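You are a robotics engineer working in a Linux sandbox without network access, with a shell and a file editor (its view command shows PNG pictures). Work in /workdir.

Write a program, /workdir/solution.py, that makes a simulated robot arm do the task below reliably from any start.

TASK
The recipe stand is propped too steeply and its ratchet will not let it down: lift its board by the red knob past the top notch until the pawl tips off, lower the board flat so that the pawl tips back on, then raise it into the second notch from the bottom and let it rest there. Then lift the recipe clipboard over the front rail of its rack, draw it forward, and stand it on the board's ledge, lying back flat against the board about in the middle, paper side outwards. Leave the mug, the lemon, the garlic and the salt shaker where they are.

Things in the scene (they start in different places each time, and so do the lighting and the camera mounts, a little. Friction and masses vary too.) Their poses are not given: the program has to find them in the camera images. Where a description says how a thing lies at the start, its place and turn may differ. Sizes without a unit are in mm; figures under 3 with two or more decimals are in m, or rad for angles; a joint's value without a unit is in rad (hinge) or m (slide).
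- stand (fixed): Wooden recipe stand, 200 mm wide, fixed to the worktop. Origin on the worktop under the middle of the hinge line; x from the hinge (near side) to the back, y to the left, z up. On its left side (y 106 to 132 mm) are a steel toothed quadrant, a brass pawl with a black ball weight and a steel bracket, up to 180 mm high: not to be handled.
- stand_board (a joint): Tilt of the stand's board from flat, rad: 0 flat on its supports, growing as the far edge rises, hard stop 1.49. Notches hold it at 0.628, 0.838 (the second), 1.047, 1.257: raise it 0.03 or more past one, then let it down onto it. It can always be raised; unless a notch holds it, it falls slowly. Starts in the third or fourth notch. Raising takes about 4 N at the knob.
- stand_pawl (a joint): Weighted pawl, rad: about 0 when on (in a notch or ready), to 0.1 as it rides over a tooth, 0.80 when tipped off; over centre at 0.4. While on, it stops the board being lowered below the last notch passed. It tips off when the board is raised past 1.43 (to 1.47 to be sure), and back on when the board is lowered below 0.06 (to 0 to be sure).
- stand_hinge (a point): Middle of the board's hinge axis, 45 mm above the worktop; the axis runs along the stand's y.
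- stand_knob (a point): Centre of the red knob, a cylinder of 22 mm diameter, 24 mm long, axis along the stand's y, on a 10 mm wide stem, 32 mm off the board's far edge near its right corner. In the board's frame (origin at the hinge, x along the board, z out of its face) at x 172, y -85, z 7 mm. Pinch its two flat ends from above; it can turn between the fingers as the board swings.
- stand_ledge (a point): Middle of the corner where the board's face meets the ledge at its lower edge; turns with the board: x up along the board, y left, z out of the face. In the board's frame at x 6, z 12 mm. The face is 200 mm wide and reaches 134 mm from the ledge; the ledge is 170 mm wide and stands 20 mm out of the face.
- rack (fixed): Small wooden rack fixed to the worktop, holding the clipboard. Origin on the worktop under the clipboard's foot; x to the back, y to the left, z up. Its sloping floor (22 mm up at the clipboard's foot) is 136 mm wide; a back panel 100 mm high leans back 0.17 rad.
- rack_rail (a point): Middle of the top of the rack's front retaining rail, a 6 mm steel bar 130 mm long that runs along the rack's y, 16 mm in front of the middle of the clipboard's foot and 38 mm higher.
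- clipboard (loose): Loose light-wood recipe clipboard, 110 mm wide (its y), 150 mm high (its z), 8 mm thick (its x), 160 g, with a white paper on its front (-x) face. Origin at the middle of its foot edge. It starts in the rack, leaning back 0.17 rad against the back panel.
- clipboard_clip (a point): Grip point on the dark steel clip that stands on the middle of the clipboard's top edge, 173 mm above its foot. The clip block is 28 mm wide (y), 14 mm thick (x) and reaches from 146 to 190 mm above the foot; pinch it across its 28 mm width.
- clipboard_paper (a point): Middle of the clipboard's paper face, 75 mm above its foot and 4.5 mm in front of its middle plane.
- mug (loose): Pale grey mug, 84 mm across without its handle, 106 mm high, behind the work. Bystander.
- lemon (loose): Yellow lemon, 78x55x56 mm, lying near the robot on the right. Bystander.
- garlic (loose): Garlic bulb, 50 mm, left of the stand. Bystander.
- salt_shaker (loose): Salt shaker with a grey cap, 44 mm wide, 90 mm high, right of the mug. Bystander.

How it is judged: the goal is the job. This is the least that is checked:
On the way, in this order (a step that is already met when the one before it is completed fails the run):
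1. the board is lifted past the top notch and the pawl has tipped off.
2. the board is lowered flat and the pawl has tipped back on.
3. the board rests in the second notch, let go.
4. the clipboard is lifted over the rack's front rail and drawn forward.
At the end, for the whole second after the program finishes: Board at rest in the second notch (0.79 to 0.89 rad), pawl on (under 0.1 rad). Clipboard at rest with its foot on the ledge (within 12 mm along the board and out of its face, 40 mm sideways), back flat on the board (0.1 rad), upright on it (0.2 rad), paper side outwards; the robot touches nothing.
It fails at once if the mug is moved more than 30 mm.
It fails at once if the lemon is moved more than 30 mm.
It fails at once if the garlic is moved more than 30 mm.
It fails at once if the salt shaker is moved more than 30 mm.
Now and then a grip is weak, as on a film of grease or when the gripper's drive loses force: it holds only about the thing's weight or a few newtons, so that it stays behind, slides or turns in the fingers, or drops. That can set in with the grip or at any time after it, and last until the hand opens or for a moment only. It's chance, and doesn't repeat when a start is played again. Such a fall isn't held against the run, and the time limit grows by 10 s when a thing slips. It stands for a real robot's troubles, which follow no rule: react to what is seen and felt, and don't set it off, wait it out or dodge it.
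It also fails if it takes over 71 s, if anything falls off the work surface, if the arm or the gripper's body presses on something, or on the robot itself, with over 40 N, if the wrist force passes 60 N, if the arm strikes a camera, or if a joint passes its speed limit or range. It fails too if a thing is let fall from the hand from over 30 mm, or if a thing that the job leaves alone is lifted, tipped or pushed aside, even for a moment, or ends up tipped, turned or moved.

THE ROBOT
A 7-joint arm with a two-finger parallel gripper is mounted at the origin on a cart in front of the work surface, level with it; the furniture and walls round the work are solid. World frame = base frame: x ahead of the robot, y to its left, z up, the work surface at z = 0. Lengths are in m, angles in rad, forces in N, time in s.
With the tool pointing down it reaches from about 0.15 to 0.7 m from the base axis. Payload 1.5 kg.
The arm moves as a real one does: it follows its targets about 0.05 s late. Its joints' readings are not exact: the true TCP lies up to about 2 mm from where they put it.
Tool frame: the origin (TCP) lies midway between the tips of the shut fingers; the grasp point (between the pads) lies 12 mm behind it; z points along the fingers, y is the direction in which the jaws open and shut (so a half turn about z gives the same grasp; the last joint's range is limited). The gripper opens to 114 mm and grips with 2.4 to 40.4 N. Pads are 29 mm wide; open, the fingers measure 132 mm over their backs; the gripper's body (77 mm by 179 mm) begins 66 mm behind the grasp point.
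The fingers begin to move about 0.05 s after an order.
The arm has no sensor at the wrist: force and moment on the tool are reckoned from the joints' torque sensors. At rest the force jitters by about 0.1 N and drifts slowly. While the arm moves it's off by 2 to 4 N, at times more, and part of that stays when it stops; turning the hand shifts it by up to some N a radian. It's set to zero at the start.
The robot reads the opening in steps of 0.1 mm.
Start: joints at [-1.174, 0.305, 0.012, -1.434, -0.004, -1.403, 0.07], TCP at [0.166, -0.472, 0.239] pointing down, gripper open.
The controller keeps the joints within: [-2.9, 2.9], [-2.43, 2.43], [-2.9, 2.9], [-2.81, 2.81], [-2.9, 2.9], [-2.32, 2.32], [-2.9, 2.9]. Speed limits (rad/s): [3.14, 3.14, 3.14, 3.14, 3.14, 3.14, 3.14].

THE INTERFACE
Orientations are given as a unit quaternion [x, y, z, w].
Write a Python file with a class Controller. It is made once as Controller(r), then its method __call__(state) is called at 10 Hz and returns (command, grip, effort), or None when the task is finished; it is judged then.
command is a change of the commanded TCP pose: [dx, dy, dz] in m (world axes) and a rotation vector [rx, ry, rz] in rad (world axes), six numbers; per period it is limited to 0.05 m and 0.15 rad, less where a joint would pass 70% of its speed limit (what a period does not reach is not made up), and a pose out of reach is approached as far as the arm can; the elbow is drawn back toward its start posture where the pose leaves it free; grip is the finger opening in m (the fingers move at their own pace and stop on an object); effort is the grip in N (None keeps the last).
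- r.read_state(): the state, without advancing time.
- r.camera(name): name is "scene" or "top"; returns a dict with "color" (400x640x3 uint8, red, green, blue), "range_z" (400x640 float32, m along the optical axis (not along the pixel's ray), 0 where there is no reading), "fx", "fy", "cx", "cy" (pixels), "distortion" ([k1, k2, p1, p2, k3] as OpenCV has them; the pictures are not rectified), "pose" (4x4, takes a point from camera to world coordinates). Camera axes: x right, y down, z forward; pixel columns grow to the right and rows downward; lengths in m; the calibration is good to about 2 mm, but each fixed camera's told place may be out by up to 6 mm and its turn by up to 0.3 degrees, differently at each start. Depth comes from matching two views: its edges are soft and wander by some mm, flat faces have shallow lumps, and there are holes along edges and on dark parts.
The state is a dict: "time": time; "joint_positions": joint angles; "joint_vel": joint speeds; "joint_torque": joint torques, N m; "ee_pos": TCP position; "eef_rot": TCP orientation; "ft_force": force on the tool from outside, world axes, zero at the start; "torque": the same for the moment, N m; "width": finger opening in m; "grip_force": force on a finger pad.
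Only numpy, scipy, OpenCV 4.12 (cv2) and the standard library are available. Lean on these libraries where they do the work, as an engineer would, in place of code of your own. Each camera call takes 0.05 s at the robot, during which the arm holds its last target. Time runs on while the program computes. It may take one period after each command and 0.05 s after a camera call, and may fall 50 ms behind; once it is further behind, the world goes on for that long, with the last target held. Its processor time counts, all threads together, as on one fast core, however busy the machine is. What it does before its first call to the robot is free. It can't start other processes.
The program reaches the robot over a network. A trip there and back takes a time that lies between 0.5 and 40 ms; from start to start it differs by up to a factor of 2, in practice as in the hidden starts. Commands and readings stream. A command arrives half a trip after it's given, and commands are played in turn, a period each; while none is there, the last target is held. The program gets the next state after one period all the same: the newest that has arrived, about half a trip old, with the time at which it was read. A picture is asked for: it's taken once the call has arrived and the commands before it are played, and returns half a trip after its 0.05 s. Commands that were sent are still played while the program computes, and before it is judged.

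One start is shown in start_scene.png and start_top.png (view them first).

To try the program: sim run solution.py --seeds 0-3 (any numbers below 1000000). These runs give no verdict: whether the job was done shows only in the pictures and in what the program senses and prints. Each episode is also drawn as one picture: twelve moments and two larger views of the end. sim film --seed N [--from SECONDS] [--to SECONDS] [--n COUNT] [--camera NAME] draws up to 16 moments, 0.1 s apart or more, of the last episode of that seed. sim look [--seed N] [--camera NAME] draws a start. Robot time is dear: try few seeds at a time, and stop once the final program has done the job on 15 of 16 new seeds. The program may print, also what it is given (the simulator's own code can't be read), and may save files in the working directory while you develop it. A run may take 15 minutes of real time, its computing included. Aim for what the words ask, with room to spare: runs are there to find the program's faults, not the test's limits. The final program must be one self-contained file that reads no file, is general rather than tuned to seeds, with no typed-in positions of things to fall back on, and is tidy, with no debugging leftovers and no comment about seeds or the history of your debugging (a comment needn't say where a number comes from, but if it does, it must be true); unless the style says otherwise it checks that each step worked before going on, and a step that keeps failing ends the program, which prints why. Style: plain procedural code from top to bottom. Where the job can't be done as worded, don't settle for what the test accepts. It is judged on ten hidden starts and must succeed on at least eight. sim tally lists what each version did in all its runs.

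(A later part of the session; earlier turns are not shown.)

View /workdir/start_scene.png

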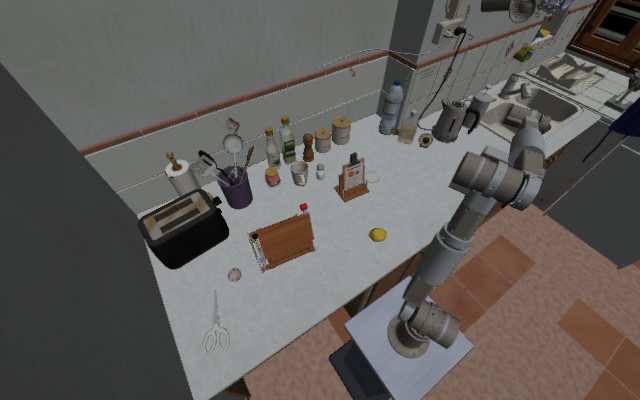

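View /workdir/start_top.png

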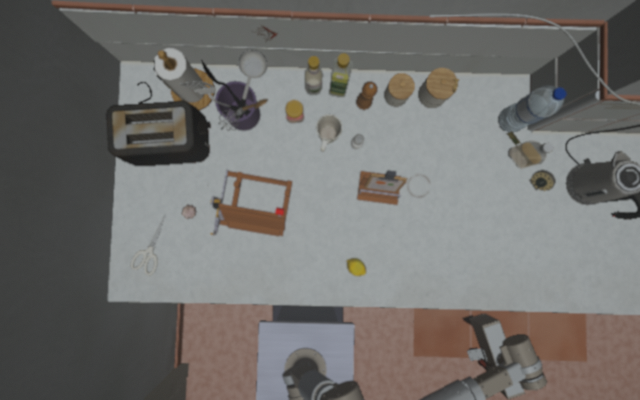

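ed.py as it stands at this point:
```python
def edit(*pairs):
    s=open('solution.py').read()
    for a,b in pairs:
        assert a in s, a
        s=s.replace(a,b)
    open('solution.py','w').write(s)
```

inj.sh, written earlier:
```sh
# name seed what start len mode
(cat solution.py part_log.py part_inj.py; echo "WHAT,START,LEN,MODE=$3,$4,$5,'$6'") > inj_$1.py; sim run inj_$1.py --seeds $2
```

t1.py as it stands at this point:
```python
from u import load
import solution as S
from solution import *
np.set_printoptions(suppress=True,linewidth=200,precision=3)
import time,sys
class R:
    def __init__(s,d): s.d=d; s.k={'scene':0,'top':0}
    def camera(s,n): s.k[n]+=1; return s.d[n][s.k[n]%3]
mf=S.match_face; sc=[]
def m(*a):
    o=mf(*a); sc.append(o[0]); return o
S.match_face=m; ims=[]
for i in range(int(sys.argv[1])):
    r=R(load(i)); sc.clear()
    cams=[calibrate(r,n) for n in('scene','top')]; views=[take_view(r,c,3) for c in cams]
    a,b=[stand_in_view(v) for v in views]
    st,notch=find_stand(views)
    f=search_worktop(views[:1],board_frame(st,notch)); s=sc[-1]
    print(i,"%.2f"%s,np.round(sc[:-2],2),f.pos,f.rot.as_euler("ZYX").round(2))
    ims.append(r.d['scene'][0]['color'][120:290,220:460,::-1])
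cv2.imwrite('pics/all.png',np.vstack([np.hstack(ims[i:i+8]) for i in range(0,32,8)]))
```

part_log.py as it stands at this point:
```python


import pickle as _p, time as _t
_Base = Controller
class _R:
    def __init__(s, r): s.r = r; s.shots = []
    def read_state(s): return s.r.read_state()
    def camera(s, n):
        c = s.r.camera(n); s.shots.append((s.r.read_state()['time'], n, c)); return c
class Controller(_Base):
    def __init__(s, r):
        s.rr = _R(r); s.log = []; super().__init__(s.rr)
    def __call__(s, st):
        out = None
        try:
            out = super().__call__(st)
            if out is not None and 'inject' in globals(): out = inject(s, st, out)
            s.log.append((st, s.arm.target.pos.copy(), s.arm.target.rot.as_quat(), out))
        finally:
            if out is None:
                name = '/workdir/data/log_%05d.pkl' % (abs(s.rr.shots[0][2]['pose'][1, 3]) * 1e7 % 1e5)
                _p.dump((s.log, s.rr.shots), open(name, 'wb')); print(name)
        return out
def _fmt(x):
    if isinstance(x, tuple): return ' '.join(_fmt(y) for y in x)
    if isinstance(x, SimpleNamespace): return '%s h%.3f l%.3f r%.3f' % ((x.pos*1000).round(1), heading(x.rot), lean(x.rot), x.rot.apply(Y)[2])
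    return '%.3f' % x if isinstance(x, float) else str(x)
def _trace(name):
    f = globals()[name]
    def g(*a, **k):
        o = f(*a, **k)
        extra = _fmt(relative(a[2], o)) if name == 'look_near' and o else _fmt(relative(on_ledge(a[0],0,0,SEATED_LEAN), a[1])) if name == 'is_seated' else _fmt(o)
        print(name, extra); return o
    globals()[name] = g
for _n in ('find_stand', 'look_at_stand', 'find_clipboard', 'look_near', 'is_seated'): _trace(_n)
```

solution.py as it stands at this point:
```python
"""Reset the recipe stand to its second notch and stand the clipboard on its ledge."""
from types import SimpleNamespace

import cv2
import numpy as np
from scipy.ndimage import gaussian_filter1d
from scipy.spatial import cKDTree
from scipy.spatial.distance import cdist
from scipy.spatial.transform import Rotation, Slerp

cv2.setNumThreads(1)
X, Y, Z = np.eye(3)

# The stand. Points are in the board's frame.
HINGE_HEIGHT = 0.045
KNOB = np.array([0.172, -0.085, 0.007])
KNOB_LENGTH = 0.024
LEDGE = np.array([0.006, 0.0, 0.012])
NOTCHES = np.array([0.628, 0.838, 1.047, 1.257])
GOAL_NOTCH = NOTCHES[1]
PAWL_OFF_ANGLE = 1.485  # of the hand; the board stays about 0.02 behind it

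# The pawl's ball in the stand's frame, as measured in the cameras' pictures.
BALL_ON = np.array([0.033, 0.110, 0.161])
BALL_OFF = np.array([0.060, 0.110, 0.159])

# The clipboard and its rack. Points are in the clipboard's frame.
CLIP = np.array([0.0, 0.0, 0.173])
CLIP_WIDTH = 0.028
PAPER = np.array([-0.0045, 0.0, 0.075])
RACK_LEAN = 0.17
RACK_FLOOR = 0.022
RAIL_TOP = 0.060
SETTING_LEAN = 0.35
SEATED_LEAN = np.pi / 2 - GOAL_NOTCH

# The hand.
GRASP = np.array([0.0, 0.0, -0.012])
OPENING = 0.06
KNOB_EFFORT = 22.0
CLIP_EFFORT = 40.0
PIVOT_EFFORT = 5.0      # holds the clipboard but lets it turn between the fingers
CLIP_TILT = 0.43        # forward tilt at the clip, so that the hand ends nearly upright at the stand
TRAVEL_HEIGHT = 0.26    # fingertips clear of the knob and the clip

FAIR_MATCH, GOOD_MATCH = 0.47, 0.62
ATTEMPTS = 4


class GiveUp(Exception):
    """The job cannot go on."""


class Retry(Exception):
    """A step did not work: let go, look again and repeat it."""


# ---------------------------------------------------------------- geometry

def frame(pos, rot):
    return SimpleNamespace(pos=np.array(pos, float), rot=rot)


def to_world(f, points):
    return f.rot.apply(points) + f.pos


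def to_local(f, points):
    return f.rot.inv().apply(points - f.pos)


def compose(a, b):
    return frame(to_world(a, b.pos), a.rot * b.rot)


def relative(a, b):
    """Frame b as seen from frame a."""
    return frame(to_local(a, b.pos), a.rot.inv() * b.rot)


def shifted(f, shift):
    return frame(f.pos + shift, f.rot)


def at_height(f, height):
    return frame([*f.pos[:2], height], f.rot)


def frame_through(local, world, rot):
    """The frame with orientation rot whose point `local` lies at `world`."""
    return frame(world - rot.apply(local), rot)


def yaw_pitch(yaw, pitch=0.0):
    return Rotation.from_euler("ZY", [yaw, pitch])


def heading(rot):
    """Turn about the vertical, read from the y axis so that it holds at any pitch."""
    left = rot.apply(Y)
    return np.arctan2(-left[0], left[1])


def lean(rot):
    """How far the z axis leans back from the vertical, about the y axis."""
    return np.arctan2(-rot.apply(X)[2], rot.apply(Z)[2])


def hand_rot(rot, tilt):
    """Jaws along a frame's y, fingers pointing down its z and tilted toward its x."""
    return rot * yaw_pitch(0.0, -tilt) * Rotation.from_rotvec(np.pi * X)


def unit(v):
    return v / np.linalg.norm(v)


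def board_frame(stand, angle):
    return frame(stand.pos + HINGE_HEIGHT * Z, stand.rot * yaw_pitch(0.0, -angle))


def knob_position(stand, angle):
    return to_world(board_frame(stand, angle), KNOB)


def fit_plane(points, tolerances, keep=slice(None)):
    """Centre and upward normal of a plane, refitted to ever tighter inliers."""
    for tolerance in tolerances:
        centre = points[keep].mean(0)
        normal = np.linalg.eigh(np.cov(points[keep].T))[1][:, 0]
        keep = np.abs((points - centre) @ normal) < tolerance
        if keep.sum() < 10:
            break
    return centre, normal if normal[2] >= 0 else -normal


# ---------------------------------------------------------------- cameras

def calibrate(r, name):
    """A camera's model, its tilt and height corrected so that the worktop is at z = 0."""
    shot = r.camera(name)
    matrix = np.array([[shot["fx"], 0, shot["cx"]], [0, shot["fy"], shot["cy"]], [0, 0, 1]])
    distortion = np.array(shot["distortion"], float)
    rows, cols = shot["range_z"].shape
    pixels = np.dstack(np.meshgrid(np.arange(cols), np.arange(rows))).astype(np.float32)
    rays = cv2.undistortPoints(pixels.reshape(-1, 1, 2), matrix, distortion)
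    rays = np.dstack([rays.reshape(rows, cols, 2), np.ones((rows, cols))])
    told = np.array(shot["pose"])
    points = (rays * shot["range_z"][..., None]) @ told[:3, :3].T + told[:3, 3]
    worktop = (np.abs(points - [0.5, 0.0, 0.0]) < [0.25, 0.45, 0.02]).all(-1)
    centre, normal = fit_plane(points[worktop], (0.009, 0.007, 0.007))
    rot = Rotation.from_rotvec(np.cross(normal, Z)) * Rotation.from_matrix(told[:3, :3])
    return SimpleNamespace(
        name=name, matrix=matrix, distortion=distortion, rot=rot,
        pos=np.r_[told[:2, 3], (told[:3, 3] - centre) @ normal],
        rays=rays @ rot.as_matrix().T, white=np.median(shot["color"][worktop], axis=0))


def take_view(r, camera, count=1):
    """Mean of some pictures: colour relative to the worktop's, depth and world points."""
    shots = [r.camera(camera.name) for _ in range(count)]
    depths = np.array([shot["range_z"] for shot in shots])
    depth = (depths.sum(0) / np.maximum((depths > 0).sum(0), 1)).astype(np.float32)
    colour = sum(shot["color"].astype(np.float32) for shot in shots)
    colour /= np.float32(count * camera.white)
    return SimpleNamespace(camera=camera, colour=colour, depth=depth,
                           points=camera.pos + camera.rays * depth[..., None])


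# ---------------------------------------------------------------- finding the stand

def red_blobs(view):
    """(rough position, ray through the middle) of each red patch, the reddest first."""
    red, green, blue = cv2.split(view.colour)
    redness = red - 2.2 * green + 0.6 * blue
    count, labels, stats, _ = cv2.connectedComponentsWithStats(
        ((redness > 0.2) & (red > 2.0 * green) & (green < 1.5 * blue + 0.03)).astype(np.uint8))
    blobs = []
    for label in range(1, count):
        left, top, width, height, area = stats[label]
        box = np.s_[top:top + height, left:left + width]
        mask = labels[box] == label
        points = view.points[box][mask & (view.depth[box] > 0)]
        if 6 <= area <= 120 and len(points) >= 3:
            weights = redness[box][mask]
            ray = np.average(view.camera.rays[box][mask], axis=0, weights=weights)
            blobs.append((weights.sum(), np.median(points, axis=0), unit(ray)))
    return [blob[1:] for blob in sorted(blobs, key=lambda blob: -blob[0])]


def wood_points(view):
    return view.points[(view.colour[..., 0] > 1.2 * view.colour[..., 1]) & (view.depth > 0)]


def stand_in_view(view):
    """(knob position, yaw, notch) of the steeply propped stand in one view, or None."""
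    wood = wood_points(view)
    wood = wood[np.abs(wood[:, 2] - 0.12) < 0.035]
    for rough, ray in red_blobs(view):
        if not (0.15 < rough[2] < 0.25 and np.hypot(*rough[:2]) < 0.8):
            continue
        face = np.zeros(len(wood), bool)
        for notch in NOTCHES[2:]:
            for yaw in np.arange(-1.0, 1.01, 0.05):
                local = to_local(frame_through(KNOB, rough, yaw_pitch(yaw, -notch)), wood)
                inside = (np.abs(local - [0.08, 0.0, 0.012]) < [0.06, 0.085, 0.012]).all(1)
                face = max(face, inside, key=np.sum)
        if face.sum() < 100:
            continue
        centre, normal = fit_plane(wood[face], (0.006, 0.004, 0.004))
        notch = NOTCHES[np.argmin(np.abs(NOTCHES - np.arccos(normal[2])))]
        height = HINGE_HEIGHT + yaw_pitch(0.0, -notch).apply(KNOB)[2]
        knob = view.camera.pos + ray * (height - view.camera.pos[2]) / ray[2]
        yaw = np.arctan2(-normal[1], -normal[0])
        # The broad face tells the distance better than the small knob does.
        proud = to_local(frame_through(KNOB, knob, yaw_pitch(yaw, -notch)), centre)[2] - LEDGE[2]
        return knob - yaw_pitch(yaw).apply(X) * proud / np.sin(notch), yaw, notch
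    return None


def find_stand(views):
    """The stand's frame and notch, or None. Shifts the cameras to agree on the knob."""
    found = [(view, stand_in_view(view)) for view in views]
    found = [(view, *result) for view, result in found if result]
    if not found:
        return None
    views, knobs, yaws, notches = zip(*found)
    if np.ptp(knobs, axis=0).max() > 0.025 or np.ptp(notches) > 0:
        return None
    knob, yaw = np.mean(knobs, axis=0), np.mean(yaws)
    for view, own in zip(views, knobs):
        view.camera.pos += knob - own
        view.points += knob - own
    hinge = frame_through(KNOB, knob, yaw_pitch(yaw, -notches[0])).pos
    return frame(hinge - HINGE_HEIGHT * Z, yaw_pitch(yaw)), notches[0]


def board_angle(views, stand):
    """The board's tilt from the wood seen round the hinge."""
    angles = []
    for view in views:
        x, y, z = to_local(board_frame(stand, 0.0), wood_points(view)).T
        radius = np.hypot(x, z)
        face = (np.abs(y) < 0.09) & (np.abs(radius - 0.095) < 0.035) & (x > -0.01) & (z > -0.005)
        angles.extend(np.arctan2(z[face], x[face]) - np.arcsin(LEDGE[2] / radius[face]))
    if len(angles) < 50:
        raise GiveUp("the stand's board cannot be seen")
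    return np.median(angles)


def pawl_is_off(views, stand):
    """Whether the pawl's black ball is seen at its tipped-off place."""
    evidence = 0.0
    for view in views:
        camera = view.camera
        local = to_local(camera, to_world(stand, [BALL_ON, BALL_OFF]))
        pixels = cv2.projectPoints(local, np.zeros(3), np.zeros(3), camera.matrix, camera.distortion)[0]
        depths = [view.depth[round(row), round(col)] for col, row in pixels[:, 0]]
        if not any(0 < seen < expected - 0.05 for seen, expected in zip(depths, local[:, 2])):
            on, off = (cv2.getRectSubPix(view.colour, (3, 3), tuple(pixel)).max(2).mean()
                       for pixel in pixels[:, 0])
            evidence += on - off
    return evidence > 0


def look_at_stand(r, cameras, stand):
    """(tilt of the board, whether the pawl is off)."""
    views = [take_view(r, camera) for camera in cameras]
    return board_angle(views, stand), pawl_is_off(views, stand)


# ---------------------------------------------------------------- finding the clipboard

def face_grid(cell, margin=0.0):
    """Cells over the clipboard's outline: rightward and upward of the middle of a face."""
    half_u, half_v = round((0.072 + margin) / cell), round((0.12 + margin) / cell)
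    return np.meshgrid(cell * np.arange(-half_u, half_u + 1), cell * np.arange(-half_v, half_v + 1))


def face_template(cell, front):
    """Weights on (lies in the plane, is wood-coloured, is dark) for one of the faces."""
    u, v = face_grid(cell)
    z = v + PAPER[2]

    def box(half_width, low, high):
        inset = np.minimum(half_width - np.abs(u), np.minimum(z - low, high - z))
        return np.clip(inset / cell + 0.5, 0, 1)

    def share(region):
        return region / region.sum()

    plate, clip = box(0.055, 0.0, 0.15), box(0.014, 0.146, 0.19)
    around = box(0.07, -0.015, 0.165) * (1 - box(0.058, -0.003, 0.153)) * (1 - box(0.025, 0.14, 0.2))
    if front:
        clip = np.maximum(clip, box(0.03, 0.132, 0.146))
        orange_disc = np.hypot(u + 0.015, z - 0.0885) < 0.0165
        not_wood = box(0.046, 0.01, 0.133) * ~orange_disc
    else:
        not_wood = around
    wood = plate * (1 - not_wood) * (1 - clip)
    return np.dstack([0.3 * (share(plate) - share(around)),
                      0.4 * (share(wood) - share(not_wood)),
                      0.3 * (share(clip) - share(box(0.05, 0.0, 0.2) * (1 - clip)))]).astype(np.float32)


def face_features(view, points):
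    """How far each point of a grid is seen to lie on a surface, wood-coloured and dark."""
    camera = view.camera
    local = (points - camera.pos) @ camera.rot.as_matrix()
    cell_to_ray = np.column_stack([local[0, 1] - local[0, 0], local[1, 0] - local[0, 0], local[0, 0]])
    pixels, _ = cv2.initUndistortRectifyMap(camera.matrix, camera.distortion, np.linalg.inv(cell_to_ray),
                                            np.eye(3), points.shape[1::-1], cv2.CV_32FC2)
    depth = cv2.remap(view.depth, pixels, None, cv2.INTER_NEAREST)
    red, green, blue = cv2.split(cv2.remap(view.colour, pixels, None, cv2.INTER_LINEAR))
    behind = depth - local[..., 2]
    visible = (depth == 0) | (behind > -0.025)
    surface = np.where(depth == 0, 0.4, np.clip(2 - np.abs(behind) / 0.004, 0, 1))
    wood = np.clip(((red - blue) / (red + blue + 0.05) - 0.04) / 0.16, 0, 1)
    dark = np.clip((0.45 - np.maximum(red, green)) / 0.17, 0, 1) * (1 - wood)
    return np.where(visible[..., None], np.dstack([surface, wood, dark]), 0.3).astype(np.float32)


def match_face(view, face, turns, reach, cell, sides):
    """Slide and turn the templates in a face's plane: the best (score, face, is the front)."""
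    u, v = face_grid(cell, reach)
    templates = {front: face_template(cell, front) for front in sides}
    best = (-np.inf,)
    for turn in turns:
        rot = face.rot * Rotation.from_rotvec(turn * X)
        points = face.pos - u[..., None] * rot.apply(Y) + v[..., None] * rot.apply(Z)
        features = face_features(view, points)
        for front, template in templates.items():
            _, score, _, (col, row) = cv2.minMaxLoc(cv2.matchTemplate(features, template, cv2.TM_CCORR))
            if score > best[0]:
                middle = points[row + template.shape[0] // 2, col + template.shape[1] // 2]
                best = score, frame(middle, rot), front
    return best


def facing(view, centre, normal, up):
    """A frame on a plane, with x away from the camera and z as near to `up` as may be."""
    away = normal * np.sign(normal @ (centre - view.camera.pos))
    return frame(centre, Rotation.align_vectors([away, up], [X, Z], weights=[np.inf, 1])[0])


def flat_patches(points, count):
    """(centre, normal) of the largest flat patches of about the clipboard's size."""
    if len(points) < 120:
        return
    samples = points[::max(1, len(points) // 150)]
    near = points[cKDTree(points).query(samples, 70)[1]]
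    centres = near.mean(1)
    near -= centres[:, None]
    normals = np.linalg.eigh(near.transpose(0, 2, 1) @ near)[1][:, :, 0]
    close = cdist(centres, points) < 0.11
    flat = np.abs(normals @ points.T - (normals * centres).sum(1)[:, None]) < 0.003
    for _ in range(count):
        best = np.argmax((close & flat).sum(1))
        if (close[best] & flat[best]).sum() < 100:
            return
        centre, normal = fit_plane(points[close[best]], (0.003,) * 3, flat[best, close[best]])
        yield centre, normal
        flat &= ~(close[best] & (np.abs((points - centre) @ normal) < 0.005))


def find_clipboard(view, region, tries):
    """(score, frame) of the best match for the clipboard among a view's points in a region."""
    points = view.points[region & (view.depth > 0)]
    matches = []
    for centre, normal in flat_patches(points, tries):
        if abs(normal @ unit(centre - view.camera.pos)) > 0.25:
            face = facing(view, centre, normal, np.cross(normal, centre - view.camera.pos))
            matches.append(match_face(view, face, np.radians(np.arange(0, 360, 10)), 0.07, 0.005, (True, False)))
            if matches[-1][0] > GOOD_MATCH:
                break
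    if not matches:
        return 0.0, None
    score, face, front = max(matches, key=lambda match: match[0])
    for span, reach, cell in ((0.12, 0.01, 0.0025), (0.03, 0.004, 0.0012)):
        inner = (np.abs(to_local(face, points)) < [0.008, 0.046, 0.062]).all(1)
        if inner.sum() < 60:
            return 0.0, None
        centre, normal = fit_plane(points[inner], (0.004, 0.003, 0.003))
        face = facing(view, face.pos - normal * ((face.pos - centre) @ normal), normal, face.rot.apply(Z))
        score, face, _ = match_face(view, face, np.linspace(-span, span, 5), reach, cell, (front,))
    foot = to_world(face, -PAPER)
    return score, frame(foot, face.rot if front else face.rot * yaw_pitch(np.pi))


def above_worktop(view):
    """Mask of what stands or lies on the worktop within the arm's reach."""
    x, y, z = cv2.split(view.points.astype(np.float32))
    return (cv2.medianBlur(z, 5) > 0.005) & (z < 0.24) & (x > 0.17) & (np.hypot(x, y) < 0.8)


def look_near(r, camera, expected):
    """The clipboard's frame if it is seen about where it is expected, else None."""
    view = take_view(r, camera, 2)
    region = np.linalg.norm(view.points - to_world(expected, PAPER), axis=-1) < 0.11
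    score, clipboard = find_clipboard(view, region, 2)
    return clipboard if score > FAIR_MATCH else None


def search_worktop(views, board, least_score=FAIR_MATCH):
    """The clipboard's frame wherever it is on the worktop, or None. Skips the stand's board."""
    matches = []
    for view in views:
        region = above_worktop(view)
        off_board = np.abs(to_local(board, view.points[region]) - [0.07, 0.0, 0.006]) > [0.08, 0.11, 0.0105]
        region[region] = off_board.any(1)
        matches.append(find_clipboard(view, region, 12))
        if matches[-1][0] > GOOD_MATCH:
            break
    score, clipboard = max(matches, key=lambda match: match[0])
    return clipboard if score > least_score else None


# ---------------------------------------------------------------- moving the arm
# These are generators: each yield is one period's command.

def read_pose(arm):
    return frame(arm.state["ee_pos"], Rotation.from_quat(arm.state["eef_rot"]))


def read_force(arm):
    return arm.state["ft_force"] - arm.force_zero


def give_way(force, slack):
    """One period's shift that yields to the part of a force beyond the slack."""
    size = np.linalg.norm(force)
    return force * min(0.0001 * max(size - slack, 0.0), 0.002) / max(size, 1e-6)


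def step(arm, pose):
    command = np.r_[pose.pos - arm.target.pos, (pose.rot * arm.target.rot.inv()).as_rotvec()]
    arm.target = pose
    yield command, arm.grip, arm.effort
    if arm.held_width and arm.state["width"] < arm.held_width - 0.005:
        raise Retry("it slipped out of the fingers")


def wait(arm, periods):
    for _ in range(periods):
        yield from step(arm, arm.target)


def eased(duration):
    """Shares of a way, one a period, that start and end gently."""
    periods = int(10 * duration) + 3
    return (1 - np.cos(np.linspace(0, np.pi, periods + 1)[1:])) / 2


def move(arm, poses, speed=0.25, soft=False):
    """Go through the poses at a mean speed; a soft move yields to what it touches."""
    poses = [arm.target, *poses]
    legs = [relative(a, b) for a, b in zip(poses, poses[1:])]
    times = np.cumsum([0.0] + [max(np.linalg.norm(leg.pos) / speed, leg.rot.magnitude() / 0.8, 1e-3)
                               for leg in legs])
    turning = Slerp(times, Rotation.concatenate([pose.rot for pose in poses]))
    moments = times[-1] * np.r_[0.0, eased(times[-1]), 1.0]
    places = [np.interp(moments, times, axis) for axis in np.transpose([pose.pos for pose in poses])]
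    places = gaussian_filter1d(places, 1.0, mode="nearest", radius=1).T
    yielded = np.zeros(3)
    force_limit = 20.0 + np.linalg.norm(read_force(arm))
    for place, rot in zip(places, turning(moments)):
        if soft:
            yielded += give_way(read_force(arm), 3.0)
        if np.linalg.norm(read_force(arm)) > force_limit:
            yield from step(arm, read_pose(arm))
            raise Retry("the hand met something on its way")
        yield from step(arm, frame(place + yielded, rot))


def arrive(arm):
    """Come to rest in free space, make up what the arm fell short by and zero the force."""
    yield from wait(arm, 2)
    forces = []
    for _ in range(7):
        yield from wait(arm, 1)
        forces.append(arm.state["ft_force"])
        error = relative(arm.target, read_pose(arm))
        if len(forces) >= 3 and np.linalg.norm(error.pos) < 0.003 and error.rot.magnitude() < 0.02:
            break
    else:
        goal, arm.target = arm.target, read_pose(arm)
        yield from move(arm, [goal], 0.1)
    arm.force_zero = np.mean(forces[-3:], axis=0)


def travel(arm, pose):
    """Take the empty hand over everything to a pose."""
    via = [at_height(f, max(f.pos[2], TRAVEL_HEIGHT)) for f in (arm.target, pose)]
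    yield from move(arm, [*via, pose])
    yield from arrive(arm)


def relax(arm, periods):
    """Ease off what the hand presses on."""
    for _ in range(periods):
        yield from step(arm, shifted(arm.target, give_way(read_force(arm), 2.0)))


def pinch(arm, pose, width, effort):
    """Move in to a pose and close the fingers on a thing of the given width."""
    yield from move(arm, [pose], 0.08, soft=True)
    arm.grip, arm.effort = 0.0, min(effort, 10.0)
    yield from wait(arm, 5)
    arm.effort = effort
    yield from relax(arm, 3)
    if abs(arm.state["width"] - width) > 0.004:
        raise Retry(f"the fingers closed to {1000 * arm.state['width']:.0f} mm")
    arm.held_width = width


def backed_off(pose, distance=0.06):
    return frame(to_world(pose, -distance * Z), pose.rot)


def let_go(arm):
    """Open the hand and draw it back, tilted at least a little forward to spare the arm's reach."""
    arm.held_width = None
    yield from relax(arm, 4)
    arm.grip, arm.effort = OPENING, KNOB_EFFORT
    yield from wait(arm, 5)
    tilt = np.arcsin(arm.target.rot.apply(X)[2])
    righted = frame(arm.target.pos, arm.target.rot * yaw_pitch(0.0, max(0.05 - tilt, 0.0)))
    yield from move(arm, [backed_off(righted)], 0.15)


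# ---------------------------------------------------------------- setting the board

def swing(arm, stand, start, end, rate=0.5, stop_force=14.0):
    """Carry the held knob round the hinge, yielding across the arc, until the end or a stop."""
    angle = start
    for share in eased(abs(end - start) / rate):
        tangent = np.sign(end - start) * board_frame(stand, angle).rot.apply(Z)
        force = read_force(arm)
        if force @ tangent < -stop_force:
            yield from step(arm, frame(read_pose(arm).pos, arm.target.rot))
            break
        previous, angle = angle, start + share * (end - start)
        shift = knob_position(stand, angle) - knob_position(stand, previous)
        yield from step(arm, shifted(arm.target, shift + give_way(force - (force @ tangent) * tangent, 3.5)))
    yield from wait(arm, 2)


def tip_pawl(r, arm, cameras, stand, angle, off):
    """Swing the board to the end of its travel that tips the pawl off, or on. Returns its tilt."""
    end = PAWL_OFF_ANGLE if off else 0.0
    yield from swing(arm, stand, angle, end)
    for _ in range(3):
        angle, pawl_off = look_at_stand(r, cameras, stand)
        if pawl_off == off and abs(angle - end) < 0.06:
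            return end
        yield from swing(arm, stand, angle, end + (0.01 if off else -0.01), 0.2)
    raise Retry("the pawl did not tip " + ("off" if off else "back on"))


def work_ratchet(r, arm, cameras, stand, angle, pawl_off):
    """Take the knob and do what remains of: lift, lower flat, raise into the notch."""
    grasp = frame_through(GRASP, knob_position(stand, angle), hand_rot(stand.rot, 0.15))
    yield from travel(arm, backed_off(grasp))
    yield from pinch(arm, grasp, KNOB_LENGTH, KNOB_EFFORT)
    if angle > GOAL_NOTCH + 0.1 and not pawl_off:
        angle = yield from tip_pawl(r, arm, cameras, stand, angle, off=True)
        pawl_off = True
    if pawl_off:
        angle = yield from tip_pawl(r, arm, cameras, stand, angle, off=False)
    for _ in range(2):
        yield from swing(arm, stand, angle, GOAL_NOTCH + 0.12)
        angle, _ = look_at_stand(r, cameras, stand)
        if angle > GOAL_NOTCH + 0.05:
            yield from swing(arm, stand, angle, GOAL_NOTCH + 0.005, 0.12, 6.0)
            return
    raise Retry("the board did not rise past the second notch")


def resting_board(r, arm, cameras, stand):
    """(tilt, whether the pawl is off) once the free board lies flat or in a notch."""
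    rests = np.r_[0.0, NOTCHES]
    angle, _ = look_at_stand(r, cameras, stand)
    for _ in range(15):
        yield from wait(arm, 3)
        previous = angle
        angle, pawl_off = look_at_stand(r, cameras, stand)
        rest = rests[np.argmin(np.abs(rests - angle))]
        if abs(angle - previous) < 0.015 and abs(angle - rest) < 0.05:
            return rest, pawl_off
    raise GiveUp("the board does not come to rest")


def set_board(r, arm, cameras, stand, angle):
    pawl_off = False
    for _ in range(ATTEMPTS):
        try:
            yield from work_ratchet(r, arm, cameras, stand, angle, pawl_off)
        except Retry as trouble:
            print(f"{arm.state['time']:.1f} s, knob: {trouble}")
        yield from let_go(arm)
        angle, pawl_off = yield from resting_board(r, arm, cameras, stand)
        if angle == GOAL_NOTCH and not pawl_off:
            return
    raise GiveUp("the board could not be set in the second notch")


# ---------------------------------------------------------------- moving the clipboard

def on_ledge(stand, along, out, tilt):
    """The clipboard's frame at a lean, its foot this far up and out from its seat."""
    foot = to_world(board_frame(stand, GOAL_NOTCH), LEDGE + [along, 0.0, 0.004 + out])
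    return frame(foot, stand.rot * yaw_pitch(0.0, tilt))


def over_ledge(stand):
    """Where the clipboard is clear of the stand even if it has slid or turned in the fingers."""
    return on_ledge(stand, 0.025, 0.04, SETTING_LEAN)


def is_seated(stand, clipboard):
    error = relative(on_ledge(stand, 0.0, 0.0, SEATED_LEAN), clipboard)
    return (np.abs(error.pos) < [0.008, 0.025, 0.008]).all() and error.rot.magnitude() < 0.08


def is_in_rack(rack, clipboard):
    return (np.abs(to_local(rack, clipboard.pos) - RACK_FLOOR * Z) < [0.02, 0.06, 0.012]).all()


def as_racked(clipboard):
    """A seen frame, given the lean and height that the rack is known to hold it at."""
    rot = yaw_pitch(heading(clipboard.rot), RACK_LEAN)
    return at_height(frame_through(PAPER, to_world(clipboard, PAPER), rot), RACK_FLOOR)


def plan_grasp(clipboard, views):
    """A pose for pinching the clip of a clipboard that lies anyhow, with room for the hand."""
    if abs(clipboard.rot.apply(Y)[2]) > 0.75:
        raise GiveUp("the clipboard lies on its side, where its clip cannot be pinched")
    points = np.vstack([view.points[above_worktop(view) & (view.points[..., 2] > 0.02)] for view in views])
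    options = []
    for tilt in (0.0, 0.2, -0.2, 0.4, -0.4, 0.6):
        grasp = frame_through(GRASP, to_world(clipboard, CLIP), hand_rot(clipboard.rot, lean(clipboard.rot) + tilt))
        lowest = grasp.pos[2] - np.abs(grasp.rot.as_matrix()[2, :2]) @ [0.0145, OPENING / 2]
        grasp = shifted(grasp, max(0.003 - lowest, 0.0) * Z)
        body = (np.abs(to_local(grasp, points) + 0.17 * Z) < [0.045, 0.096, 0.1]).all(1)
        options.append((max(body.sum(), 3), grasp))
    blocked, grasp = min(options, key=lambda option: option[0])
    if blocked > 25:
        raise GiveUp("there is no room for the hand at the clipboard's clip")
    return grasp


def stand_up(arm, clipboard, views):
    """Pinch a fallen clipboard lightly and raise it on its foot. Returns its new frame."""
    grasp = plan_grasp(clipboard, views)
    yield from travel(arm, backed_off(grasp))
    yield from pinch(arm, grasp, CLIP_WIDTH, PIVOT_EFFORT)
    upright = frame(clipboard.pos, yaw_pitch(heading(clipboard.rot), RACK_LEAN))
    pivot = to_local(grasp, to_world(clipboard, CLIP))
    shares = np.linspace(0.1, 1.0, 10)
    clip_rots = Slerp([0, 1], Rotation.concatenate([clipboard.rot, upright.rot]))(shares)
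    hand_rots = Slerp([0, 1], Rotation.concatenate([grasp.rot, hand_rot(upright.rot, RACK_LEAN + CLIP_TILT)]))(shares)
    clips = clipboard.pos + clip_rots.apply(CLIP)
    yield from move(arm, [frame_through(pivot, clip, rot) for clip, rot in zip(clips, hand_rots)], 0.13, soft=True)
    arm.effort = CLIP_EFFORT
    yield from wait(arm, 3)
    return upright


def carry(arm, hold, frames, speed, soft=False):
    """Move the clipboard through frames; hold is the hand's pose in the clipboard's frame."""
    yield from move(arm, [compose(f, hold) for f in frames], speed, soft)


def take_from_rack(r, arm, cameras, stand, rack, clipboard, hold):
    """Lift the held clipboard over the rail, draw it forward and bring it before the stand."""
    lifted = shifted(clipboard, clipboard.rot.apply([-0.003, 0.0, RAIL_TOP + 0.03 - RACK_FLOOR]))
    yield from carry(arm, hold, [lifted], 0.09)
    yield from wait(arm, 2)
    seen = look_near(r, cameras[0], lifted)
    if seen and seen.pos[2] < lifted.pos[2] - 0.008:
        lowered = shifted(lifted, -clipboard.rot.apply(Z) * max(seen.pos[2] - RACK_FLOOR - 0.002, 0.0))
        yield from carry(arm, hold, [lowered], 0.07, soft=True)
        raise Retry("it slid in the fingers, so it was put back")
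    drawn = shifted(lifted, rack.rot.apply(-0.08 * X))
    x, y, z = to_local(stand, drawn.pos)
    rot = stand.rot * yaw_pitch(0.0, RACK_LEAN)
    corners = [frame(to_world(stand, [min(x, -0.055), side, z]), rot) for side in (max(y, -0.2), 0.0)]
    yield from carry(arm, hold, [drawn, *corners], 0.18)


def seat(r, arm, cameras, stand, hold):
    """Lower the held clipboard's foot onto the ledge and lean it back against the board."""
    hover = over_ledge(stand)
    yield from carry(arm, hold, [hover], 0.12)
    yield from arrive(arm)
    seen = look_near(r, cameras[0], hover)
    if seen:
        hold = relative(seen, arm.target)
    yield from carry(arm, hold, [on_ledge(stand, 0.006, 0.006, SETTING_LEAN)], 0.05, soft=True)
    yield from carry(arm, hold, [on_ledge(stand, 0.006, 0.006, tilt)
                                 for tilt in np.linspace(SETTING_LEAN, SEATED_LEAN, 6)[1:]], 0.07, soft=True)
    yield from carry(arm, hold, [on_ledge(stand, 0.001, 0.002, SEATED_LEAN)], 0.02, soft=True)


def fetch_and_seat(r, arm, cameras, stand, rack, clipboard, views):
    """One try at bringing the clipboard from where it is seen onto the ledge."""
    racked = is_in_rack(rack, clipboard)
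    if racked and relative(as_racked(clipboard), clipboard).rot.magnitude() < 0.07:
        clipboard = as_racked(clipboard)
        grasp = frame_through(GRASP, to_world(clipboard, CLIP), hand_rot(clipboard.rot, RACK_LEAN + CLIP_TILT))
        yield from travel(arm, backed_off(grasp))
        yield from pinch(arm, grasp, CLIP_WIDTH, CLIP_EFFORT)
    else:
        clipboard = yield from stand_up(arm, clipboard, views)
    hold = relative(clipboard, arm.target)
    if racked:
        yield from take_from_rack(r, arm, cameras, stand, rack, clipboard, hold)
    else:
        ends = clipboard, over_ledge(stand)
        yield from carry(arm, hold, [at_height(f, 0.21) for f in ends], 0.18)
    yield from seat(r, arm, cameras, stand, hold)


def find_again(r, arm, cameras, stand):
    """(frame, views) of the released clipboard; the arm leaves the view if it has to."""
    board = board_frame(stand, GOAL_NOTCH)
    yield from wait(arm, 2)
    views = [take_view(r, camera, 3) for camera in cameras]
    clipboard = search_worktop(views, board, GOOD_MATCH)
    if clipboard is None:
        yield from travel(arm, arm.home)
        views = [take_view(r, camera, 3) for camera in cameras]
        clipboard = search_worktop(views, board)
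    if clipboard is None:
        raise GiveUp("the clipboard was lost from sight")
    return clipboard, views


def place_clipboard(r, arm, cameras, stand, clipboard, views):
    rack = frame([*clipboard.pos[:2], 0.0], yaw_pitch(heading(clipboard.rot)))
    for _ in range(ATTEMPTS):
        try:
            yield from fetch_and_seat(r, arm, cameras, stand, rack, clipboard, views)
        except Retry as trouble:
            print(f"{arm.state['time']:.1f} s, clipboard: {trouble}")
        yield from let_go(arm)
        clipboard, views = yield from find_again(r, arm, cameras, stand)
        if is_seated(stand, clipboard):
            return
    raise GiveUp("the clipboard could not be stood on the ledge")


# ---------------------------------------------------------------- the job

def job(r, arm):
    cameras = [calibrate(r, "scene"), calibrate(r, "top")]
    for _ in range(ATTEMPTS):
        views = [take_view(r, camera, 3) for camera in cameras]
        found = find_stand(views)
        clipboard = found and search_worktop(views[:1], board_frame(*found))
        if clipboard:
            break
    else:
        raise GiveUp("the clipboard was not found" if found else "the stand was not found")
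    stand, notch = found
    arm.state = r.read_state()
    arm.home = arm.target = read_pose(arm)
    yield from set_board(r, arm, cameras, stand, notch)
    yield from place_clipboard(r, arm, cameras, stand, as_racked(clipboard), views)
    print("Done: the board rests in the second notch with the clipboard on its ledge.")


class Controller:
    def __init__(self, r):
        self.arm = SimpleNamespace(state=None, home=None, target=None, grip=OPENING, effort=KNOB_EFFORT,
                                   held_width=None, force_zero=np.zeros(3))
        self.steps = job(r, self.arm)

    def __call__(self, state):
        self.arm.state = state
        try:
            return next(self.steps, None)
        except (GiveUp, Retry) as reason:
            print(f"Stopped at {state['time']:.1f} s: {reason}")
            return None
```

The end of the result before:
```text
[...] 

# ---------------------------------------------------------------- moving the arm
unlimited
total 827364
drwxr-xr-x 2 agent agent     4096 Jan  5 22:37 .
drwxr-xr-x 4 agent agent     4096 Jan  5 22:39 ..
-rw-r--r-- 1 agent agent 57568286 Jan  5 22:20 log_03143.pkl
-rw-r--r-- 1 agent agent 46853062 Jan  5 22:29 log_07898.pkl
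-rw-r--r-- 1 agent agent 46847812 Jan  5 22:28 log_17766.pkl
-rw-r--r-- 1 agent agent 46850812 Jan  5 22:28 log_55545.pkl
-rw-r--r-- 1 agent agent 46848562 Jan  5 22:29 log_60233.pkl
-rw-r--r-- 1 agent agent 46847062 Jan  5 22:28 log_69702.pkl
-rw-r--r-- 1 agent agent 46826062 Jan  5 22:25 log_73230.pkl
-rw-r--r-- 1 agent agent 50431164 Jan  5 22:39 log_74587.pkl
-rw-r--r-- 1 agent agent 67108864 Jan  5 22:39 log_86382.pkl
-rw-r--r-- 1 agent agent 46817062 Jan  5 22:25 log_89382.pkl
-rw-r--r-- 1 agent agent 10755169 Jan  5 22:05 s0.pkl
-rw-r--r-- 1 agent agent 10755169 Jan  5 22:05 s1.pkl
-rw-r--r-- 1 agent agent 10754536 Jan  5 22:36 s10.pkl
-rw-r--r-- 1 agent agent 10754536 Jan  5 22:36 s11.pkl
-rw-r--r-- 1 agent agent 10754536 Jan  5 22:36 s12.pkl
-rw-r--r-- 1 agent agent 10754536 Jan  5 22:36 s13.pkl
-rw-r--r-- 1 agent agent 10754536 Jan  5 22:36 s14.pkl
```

```bash
cd /workdir; rm data/log_86382.pkl; cat > t4.py <<'E'
exec(open('t1.py').read().split('mf=S')[0])
fp=S.flat_patches
def f2(p,c):
    for o in fp(p,c): print('  ',o[0],o[1],abs(o[1]@unit(o[0]-cams[0].pos)).round(2)); yield o
S.flat_patches=f2
r=R(load(25)); cams=[calibrate(r,n) for n in('scene','top')]; views=[take_view(r,c,3) for c in cams]
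st,notch=find_stand(views); search_worktop(views[:1],board_frame(st,notch))
v=views[0]; z=cv2.applyColorMap(np.clip((v.points[...,2]+.01)/.24*255,0,255).astype(np.uint8),cv2.COLORMAP_TURBO); z[v.depth==0]=0
b=np.s_[160:230,400:460]
cv2.imwrite('pics/rack.png',cv2.resize(np.hstack([r.d['scene'][0]['color'][...,::-1][b],z[b]]),None,fx=9,fy=9,interpolation=0))
f=frame([.402,-.477,.022],yaw_pitch(.12,.17)); L=to_local(f,v.points.reshape(-1,3)); m=(abs(L-PAPER)<[.02,.055,.075]).all(1); print(m.sum(),np.percentile(L[m,0],[5,25,50,75,95]))
E
python3 t4.py
```

View /workdir/pics/rack.png

```text
   [0.327 0.661 0.109] [-0.012 -1.     0.001] 0.32
   [0.299 0.661 0.188] [0.004 1.    0.009] 0.34
   [0.675 0.396 0.109] [-0.99  -0.131  0.057] 0.66
   [0.361 0.536 0.008] [ 0.003 -0.005  1.   ] 0.92
   [0.394 0.661 0.144] [-0.016 -1.     0.003] 0.33
   [ 0.406 -0.448  0.098] [-0.977  0.064  0.203] 0.5
   [ 0.428 -0.064  0.039] [ 0.99  -0.063  0.13 ] 0.3
   [ 0.385 -0.473  0.03 ] [-0.822 -0.12   0.557] 0.57
   [0.468 0.047 0.067] [-0.018  0.977  0.213] 0.47
390 [-0.017 -0.008 -0.006 -0.005  0.001]
```

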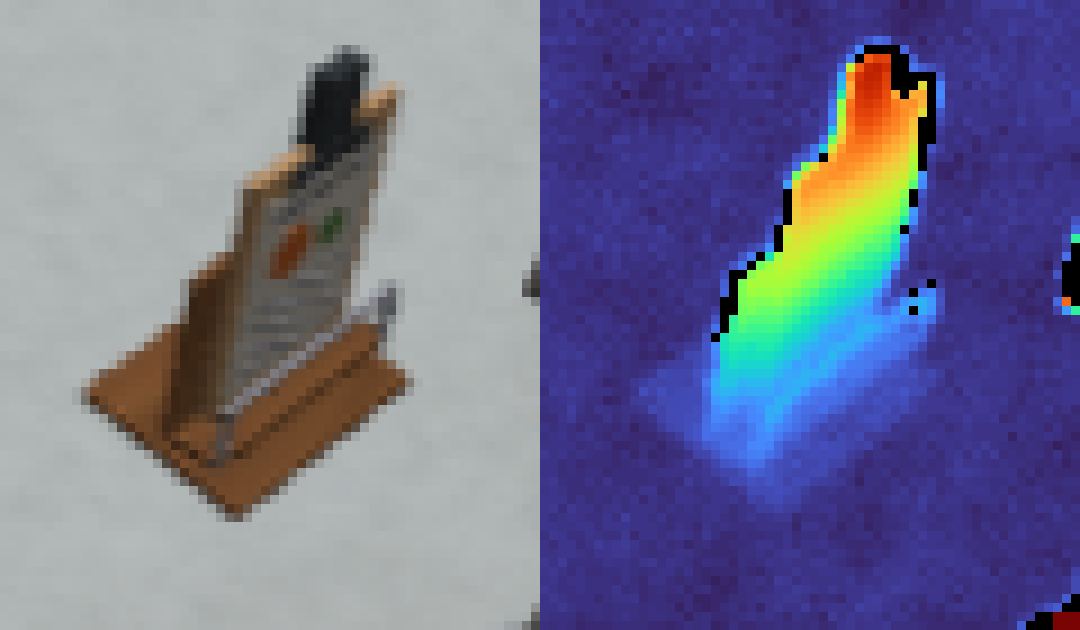

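```bash
cd /workdir; python3 - <<'E'
from ed import edit
edit(("points[::max(1, len(points) // 150)]","points[::max(4, len(points) // 500)]"),
("(0.003,) * 3, flat","(0.003,) * 6, flat"),
("(x > 0.17) & (np.hypot","(x > 0.17) & (y < 0.45) & (np.hypot"),
("((0.12, 0.01, 0.0025), (0.03, 0.004, 0.0012))","((0.2, 0.02, 0.004), (0.08, 0.008, 0.002), (0.03, 0.004, 0.0012))"),
('''# ---------------------------------------------------------------- moving the arm''','''def as_racked(clipboard):
    """A seen frame set to the lean and height that the rack holds it at; None if far from those."""
    rot = yaw_pitch(heading(clipboard.rot), RACK_LEAN)
    racked = at_height(frame_through(PAPER, to_world(clipboard, PAPER), rot), RACK_FLOOR)
    error = relative(racked, clipboard)
    return racked if error.rot.magnitude() < 0.1 and abs(error.pos[2]) < 0.01 else None


def find_in_rack(view):
    """The clipboard's frame from its part above the rack's rail, or None."""
    region = above_worktop(view) & (view.points[..., 2] > RAIL_TOP + 0.005)
    score, clipboard = find_clipboard(view, region, 12, sides=(True,))
    return as_racked(clipboard) if score > WEAK_MATCH else None


# ---------------------------------------------------------------- moving the arm'''),
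('''def as_racked(clipboard):
    """A seen frame, given the lean and height that the rack is known to hold it at."""
    rot = yaw_pitch(heading(clipboard.rot), RACK_LEAN)
    return at_height(frame_through(PAPER, to_world(clipboard, PAPER), rot), RACK_FLOOR)


''',''),
("def find_clipboard(view, region, tries):","def find_clipboard(view, region, tries, sides=(FRONT, BACK)):"),
("0.07, 0.005, (True, False))","0.07, 0.005, sides)"),
("sides=(True,)","sides=(FRONT,)"),
("find_clipboard(view, region, 2)\n    return clipboard if score > FAIR_MATCH","find_clipboard(view, region, 3, sides=(FRONT,))\n    return clipboard if score > WEAK_MATCH"),
("FAIR_MATCH, GOOD_MATCH = 0.47, 0.62\n","# Scores of the clipboard's templates; the less is known of its place, the more is asked.\nWEAK_MATCH, FAIR_MATCH, GOOD_MATCH = 0.42, 0.47, 0.58\nFRONT, BACK = True, False\n\n"),
('''        found = find_stand(views)
        clipboard = found and search_worktop(views[:1], board_frame(*found))
        if clipboard:
''','''        found, clipboard = find_stand(views), find_in_rack(views[0])
        if found and clipboard:
'''),
("stand, as_racked(clipboard), views)","stand, clipboard, views)"),
("if racked and relative(as_racked(clipboard), clipboard).rot.magnitude() < 0.07:","if racked and as_racked(clipboard):"),
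)
E
cat > t5.py <<'E'
exec(open('t1.py').read().split('for i in range')[0])
for i in range(32):
    r=R(load(i)); cams=[calibrate(r,n) for n in('scene','top')]; views=[take_view(r,c,3) for c in cams]
    st,notch=find_stand(views); sc.clear(); t=time.process_time(); f=find_in_rack(views[0]); t=time.process_time()-t; s=list(sc)
    others=[find_in_rack(take_view(r,cams[0],2)) for _ in range(3)]+[search_worktop(views,board_frame(st,notch))]
    print(i,'%.2f false %.2f t%.2f'%(s[-1],([0]+sorted(s[:-3]))[-2],t),to_world(f,CLIP),'%.2f'%heading(f.rot),[g and '%.1f/%.2f'%(1000*np.linalg.norm(to_world(g,CLIP)-to_world(f,CLIP)),heading(g.rot)-heading(f.rot)) for g in others])
E
OMP_NUM_THREADS=1 python3 t5.py
sed -i "s/c = s.r.camera(n); s.shots.append((s.r.read_state()\['time'\], n, c)); return c/c = s.r.camera(n); s.shots.append((s.r.read_state()['time'], n, dict(c, range_z=c['range_z'].astype(np.float16)))); s.shots = s.shots[:8] + s.shots[8:][-40:]; return c/" part_log.py
```

```text
0 0.68 false 0.18 t0.19 [ 0.593 -0.336  0.193] 0.05 ['1.0/0.00', '0.2/0.00', '0.5/-0.01', '1.6/0.01']
1 0.71 false 0.20 t0.20 [ 0.588 -0.256  0.193] -0.04 ['1.0/-0.00', '0.2/0.00', '1.1/-0.00', '1.9/-0.00']
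2 0.80 false 0.18 t0.19 [ 0.613 -0.343  0.193] -0.16 ['0.2/0.01', '0.4/-0.01', '0.1/-0.00', '1.7/-0.00']
3 0.77 false 0.18 t0.20 [ 0.485 -0.204  0.193] -0.11 ['0.3/-0.00', '0.3/-0.01', '1.0/-0.00', '0.9/-0.00']
4 0.74 false 0.20 t0.18 [ 0.57  -0.424  0.193] -0.14 ['0.7/-0.00', '0.3/0.00', '0.1/-0.01', '2.3/-0.00']
5 0.70 false 0.20 t0.18 [ 0.619 -0.25   0.193] 0.10 ['0.8/0.01', '0.6/0.00', '0.6/-0.01', '1.0/0.00']
6 0.75 false 0.19 t0.19 [ 0.606 -0.27   0.193] -0.04 ['0.5/-0.00', '0.3/0.01', '0.2/-0.01', '5.6/-0.01']
7 0.64 false 0.18 t0.19 [ 0.486 -0.327  0.193] 0.13 ['0.2/-0.00', '1.0/0.00', '0.9/-0.00', '2.1/-0.01']
8 0.65 false 0.19 t0.19 [ 0.582 -0.303  0.193] -0.05 ['0.4/0.00', '0.7/0.00', '0.3/-0.01', '3.6/0.00']
9 0.71 false 0.19 t0.19 [ 0.527 -0.398  0.193] -0.07 ['0.3/0.00', '0.4/-0.01', '0.8/0.01', '2.4/-0.00']
10 0.62 false 0.21 t0.18 [ 0.564 -0.437  0.193] 0.05 ['1.0/0.00', '0.8/0.01', '0.7/-0.00', '2.0/-0.00']
11 0.78 false 0.20 t0.19 [ 0.535 -0.383  0.193] -0.17 ['0.4/-0.00', '0.3/0.01', '0.4/-0.00', '2.6/-0.00']
12 0.67 false 0.19 t0.19 [ 0.476 -0.349  0.193] -0.15 ['0.2/-0.01', '0.5/-0.00', '0.4/0.01', '1.7/-0.01']
13 0.77 false 0.19 t0.19 [ 0.444 -0.236  0.193] -0.21 ['0.5/0.00', '0.2/-0.00', '0.5/0.00', '3.7/0.00']
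14 0.57 false 0.22 t0.19 [ 0.541 -0.265  0.193] 0.09 ['0.9/0.01', '0.2/-0.00', '0.3/0.00', '7.7/0.00']
15 0.77 false 0.20 t0.20 [ 0.499 -0.438  0.193] -0.06 ['0.2/-0.01', '0.1/0.00', '0.9/0.00', '2.0/-0.00']
16 0.64 false 0.19 t0.18 [ 0.507 -0.24   0.193] 0.05 ['0.2/0.00', '0.4/0.00', '0.5/-0.01', '1.7/-0.00']
17 0.63 false 0.20 t0.18 [ 0.562 -0.409  0.193] 0.04 ['0.2/0.00', '0.3/-0.00', '0.4/0.01', '1.6/-0.00']
18 0.64 false 0.20 t0.18 [ 0.555 -0.31   0.193] 0.03 ['0.8/0.00', '0.2/0.00', '1.0/0.00', '1.3/-0.00']
19 0.73 false 0.20 t0.19 [ 0.607 -0.32   0.193] 0.02 ['0.6/-0.00', '0.5/0.01', '0.5/-0.00', '2.4/0.00']
20 0.62 false 0.20 t0.19 [ 0.613 -0.338  0.193] 0.19 ['0.1/-0.00', '0.6/-0.00', '0.6/0.00', '8.2/0.01']
21 0.74 false 0.21 t0.19 [ 0.593 -0.323  0.193] -0.17 ['0.3/0.00', '0.4/-0.00', '0.3/-0.00', '3.0/-0.00']
22 0.55 false 0.18 t0.19 [ 0.546 -0.382  0.193] 0.10 ['0.3/-0.00', '0.5/0.00', '0.4/0.00', '4.2/0.00']
23 0.74 false 0.18 t0.18 [ 0.513 -0.392  0.193] -0.11 ['0.7/0.01', '0.3/-0.01', '0.7/-0.00', '4.5/0.00']
24 0.77 false 0.20 t0.18 [ 0.491 -0.253  0.193] -0.17 ['0.5/0.01', '0.8/-0.00', '0.9/0.01', '1.7/-0.00']
25 0.61 false 0.20 t0.18 [ 0.43  -0.474  0.193] 0.11 ['0.9/-0.00', '0.2/-0.00', '1.0/0.00', '2.0/0.01']
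26 0.75 false 0.19 t0.19 [ 0.615 -0.349  0.193] -0.15 ['0.7/-0.01', '0.5/0.01', '0.3/0.00', '2.0/0.00']
27 0.74 false 0.20 t0.18 [ 0.589 -0.354  0.193] -0.09 ['0.7/-0.01', '0.8/-0.00', '0.3/0.01', '3.3/0.01']
28 0.56 false 0.18 t0.19 [ 0.542 -0.242  0.193] 0.18 ['0.4/0.00', '0.2/-0.00', '0.7/-0.00', '2.5/0.00']
29 0.63 false 0.20 t0.18 [ 0.446 -0.33   0.193] -0.10 ['0.5/0.00', '0.8/0.00', '1.3/0.01', '2.6/0.01']
30 0.74 false 0.20 t0.19 [ 0.529 -0.397  0.193] -0.13 ['0.5/0.01', '0.5/-0.01', '0.6/0.01', '0.9/-0.00']
31 0.68 false 0.19 t0.20 [ 0.613 -0.341  0.193] -0.13 ['0.6/-0.01', '0.5/0.00', '0.4/0.01', '2.1/0.01']
```

```bash
cd /workdir; bash inj.sh b 14 0.024 56 99 open; bash inj.sh c 20 0.028 1 999 weak; bash inj.sh d 25 0.028 23 4 open; bash inj.sh e 13 0.028 44 4 open
```

```text
seed 14: ran (50.57 s, 0.82 s of it while the program computed)
  peaks (forces smoothed over 0.04 s; joint_speed as a share of its limit): {'wrist_N': 9.2, 'joint_speed': 0.71}
  printed:
    find_stand [554.3 131.9  -0. ] h0.180 l-0.000 r0.000 1.047
    find_clipboard 0.565 [ 513.4 -271.    27.4] h0.098 l0.148 r-0.044
    look_at_stand 1.469 True
    look_at_stand -0.001 False
    INJECT 13.6333
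    look_at_stand 0.004 False
    look_at_stand -0.002 False
    17.8 s, knob: the board did not rise past the second notch
    look_at_stand -0.001 False
    look_at_stand 0.002 False
    look_at_stand 0.927 False
    look_at_stand 0.839 False
    look_at_stand 0.837 False
    find_clipboard 0.589 [ 519.3 -263.4   90.8] h0.070 l0.171 r-0.022
    look_near [-0.5  3.7  1.2] h-0.031 l0.001 r-0.017
    find_clipboard 0.761 [566.7 139.   96.6] h0.169 l0.135 r-0.016
    look_near [35.3  4.7  3.4] h-0.016 l-0.215 r-0.011
    find_clipboard 0.737 [546.2 128.2  61. ] h0.186 l0.739 r-0.014
    is_seated [-1.1 -2.2  0.1] h-0.005 l0.006 r-0.015
    Done: the board rests in the second notch with the clipboard on its ledge.
    /workdir/data/log_45057.pkl
seed 14 drawn, picture: /workdir/pics/film_48_14.png
1 run
seed 20: ran (38.05 s, 0.75 s of it while the program computed)
  peaks (forces smoothed over 0.04 s; joint_speed as a share of its limit): {'wrist_N': 11.16, 'joint_speed': 0.34}
  printed:
    find_stand [454.2  14.2  -0. ] h0.011 l-0.000 r0.000 1.047
    find_clipboard 0.637 [ 587.3 -347.6   26.7] h0.185 l0.167 r-0.043
    look_at_stand 1.423 True
    look_at_stand 1.484 True
    look_at_stand 0.034 False
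    look_at_stand 0.977 False
    look_at_stand 0.832 False
    look_at_stand 0.832 False
    INJECT 23.9833
    find_clipboard 0.584 [ 595.4 -344.    93.6] h0.188 l0.168 r-0.023
    look_near [-0.4 -1.2  4. ] h-0.002 l-0.002 r-0.023
    find_clipboard 0.790 [471.8  12.8  99.2] h0.003 l0.130 r-0.007
    look_near [38.3 -1.6  7.3] h-0.010 l-0.220 r-0.004
    find_clipboard 0.758 [447.5  11.9  61.1] h0.030 l0.737 r-0.011
    is_seated [ 0.2 -2.3  1.4] h0.007 l0.004 r-0.021
    Done: the board rests in the second notch with the clipboard on its ledge.
    /workdir/data/log_63360.pkl
seed 20 drawn, picture: /workdir/pics/film_49_20.png
1 run
seed 25: ran (63.27 s, 5.51 s of it while the program computed)
  peaks (forces smoothed over 0.04 s; joint_speed as a share of its limit): {'wrist_N': 46.7, 'joint_speed': 0.79}
  printed:
    find_stand [445.5 -73.4  -0. ] h-0.064 l-0.000 r0.000 1.047
    find_clipboard 0.606 [ 403.3 -477.9   22.4] h0.108 l0.150 r-0.013
    look_at_stand 1.427 True
    look_at_stand 0.013 False
    look_at_stand 0.920 False
    look_at_stand 0.839 False
    look_at_stand 0.832 False
    find_clipboard 0.540 [ 409.4 -476.1   88.4] h0.151 l0.184 r-0.006
    look_near [-0.6  0.1 -1.3] h0.041 l0.014 r-0.013
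    INJECT 24.85
    25.4 s, clipboard: it slipped out of the fingers
    find_clipboard 0.403 [ 427.3 -540.8   65.1] h-1.712 l-1.287 r0.983
    find_clipboard 0.553 [ 363.7 -559.4   52.9] h-1.037 l1.783 r0.309
    find_clipboard 0.487 [ 360.7 -557.7   54.8] h-1.038 l1.812 r0.273
    find_clipboard 0.548 [ 363.1 -559.9   53.6] h-1.036 l1.782 r0.315
    is_seated [ -27.6 -490.8  -33.7] h-0.607 l1.164 r0.759
    39.7 s, clipboard: the hand met something on its way
    find_clipboard 0.650 [ 355.4 -549.9   56. ] h-1.054 l1.825 r0.311
    is_seated [ -35.4 -481.3  -37.4] h-0.633 l1.221 r0.762
    44.5 s, clipboard: the hand met something on its way
    find_clipboard 0.548 [ 354.1 -549.1   56.3] h-1.055 l1.823 r0.301
    find_clipboard 0.401 [ 356.7 -552.2   54.6] h-1.031 l1.778 r0.322
    find_clipboard 0.664 [ 354.1 -549.6   55.8] h-1.046 l1.817 r0.289
    is_seated [ -36.2 -481.1  -38.5] h-0.643 l1.224 r0.747
    59.2 s, clipboard: the hand met something on its way
    find_clipboard 0.651 [ 349.5 -542.3   59.2] h-1.042 l1.846 r0.301
    is_seated [ -42.2 -474.2  -39.3] h-0.627 l1.242 r0.753
    Stopped at 61.2 s: the clipboard could not be stood on the ledge
    /workdir/data/log_87787.pkl
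seed 25 drawn, picture: /workdir/pics/film_50_25.png
1 run
seed 13: stopped at 71.00 s: out of time (71.0 s, 3.87 s of it while the program computed)
  peaks (forces smoothed over 0.04 s; joint_speed as a share of its limit): {'wrist_N': 48.05, 'joint_speed': 0.73}
  printed:
    find_stand [378.8 243.1  -0. ] h-0.128 l-0.000 r0.000 1.047
    find_clipboard 0.764 [ 416.6 -232.6   22.3] h-0.199 l0.152 r-0.028
    look_at_stand 1.463 True
    look_at_stand 0.011 False
    look_at_stand 0.937 False
    look_at_stand 0.840 False
    look_at_stand 0.841 False
    find_clipboard 0.745 [ 423.8 -232.6   93.1] h-0.202 l0.168 r-0.009
    look_near [-0.8 -0.7  3.5] h-0.004 l-0.002 r-0.008
    INJECT 28.125
    28.7 s, clipboard: it slipped out of the fingers
    find_clipboard 0.506 [269.4 246.8  17. ] h0.226 l1.016 r-0.238
    find_clipboard 0.553 [272.6 244.6  18.4] h0.220 l1.011 r-0.227
    find_clipboard 0.836 [270.  246.4  16.9] h0.232 l1.019 r-0.224
    is_seated [-45.7 -10.5 -99.3] h0.114 l0.269 r-0.396
    42.6 s, clipboard: the hand met something on its way
    find_clipboard 0.432 [ 418.5 -303.8   84.9] h-1.272 l-2.088 r0.983
    find_clipboard 0.522 [272.3 244.7  18.8] h0.231 l1.020 r-0.216
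    find_clipboard 0.838 [269.9 247.   16.6] h0.229 l1.017 r-0.227
    is_seated [-45.6 -10.  -99.7] h0.110 l0.265 r-0.396
    find_clipboard 0.763 [342.5 248.3 102.2] h-0.132 l0.447 r-0.009
    look_near [-13.7   0.6  -8.5] h-0.007 l0.097 r-0.007
    /workdir/data/log_53631.pkl
seed 13 drawn, picture: /workdir/pics/film_51_13.png
1 run
```

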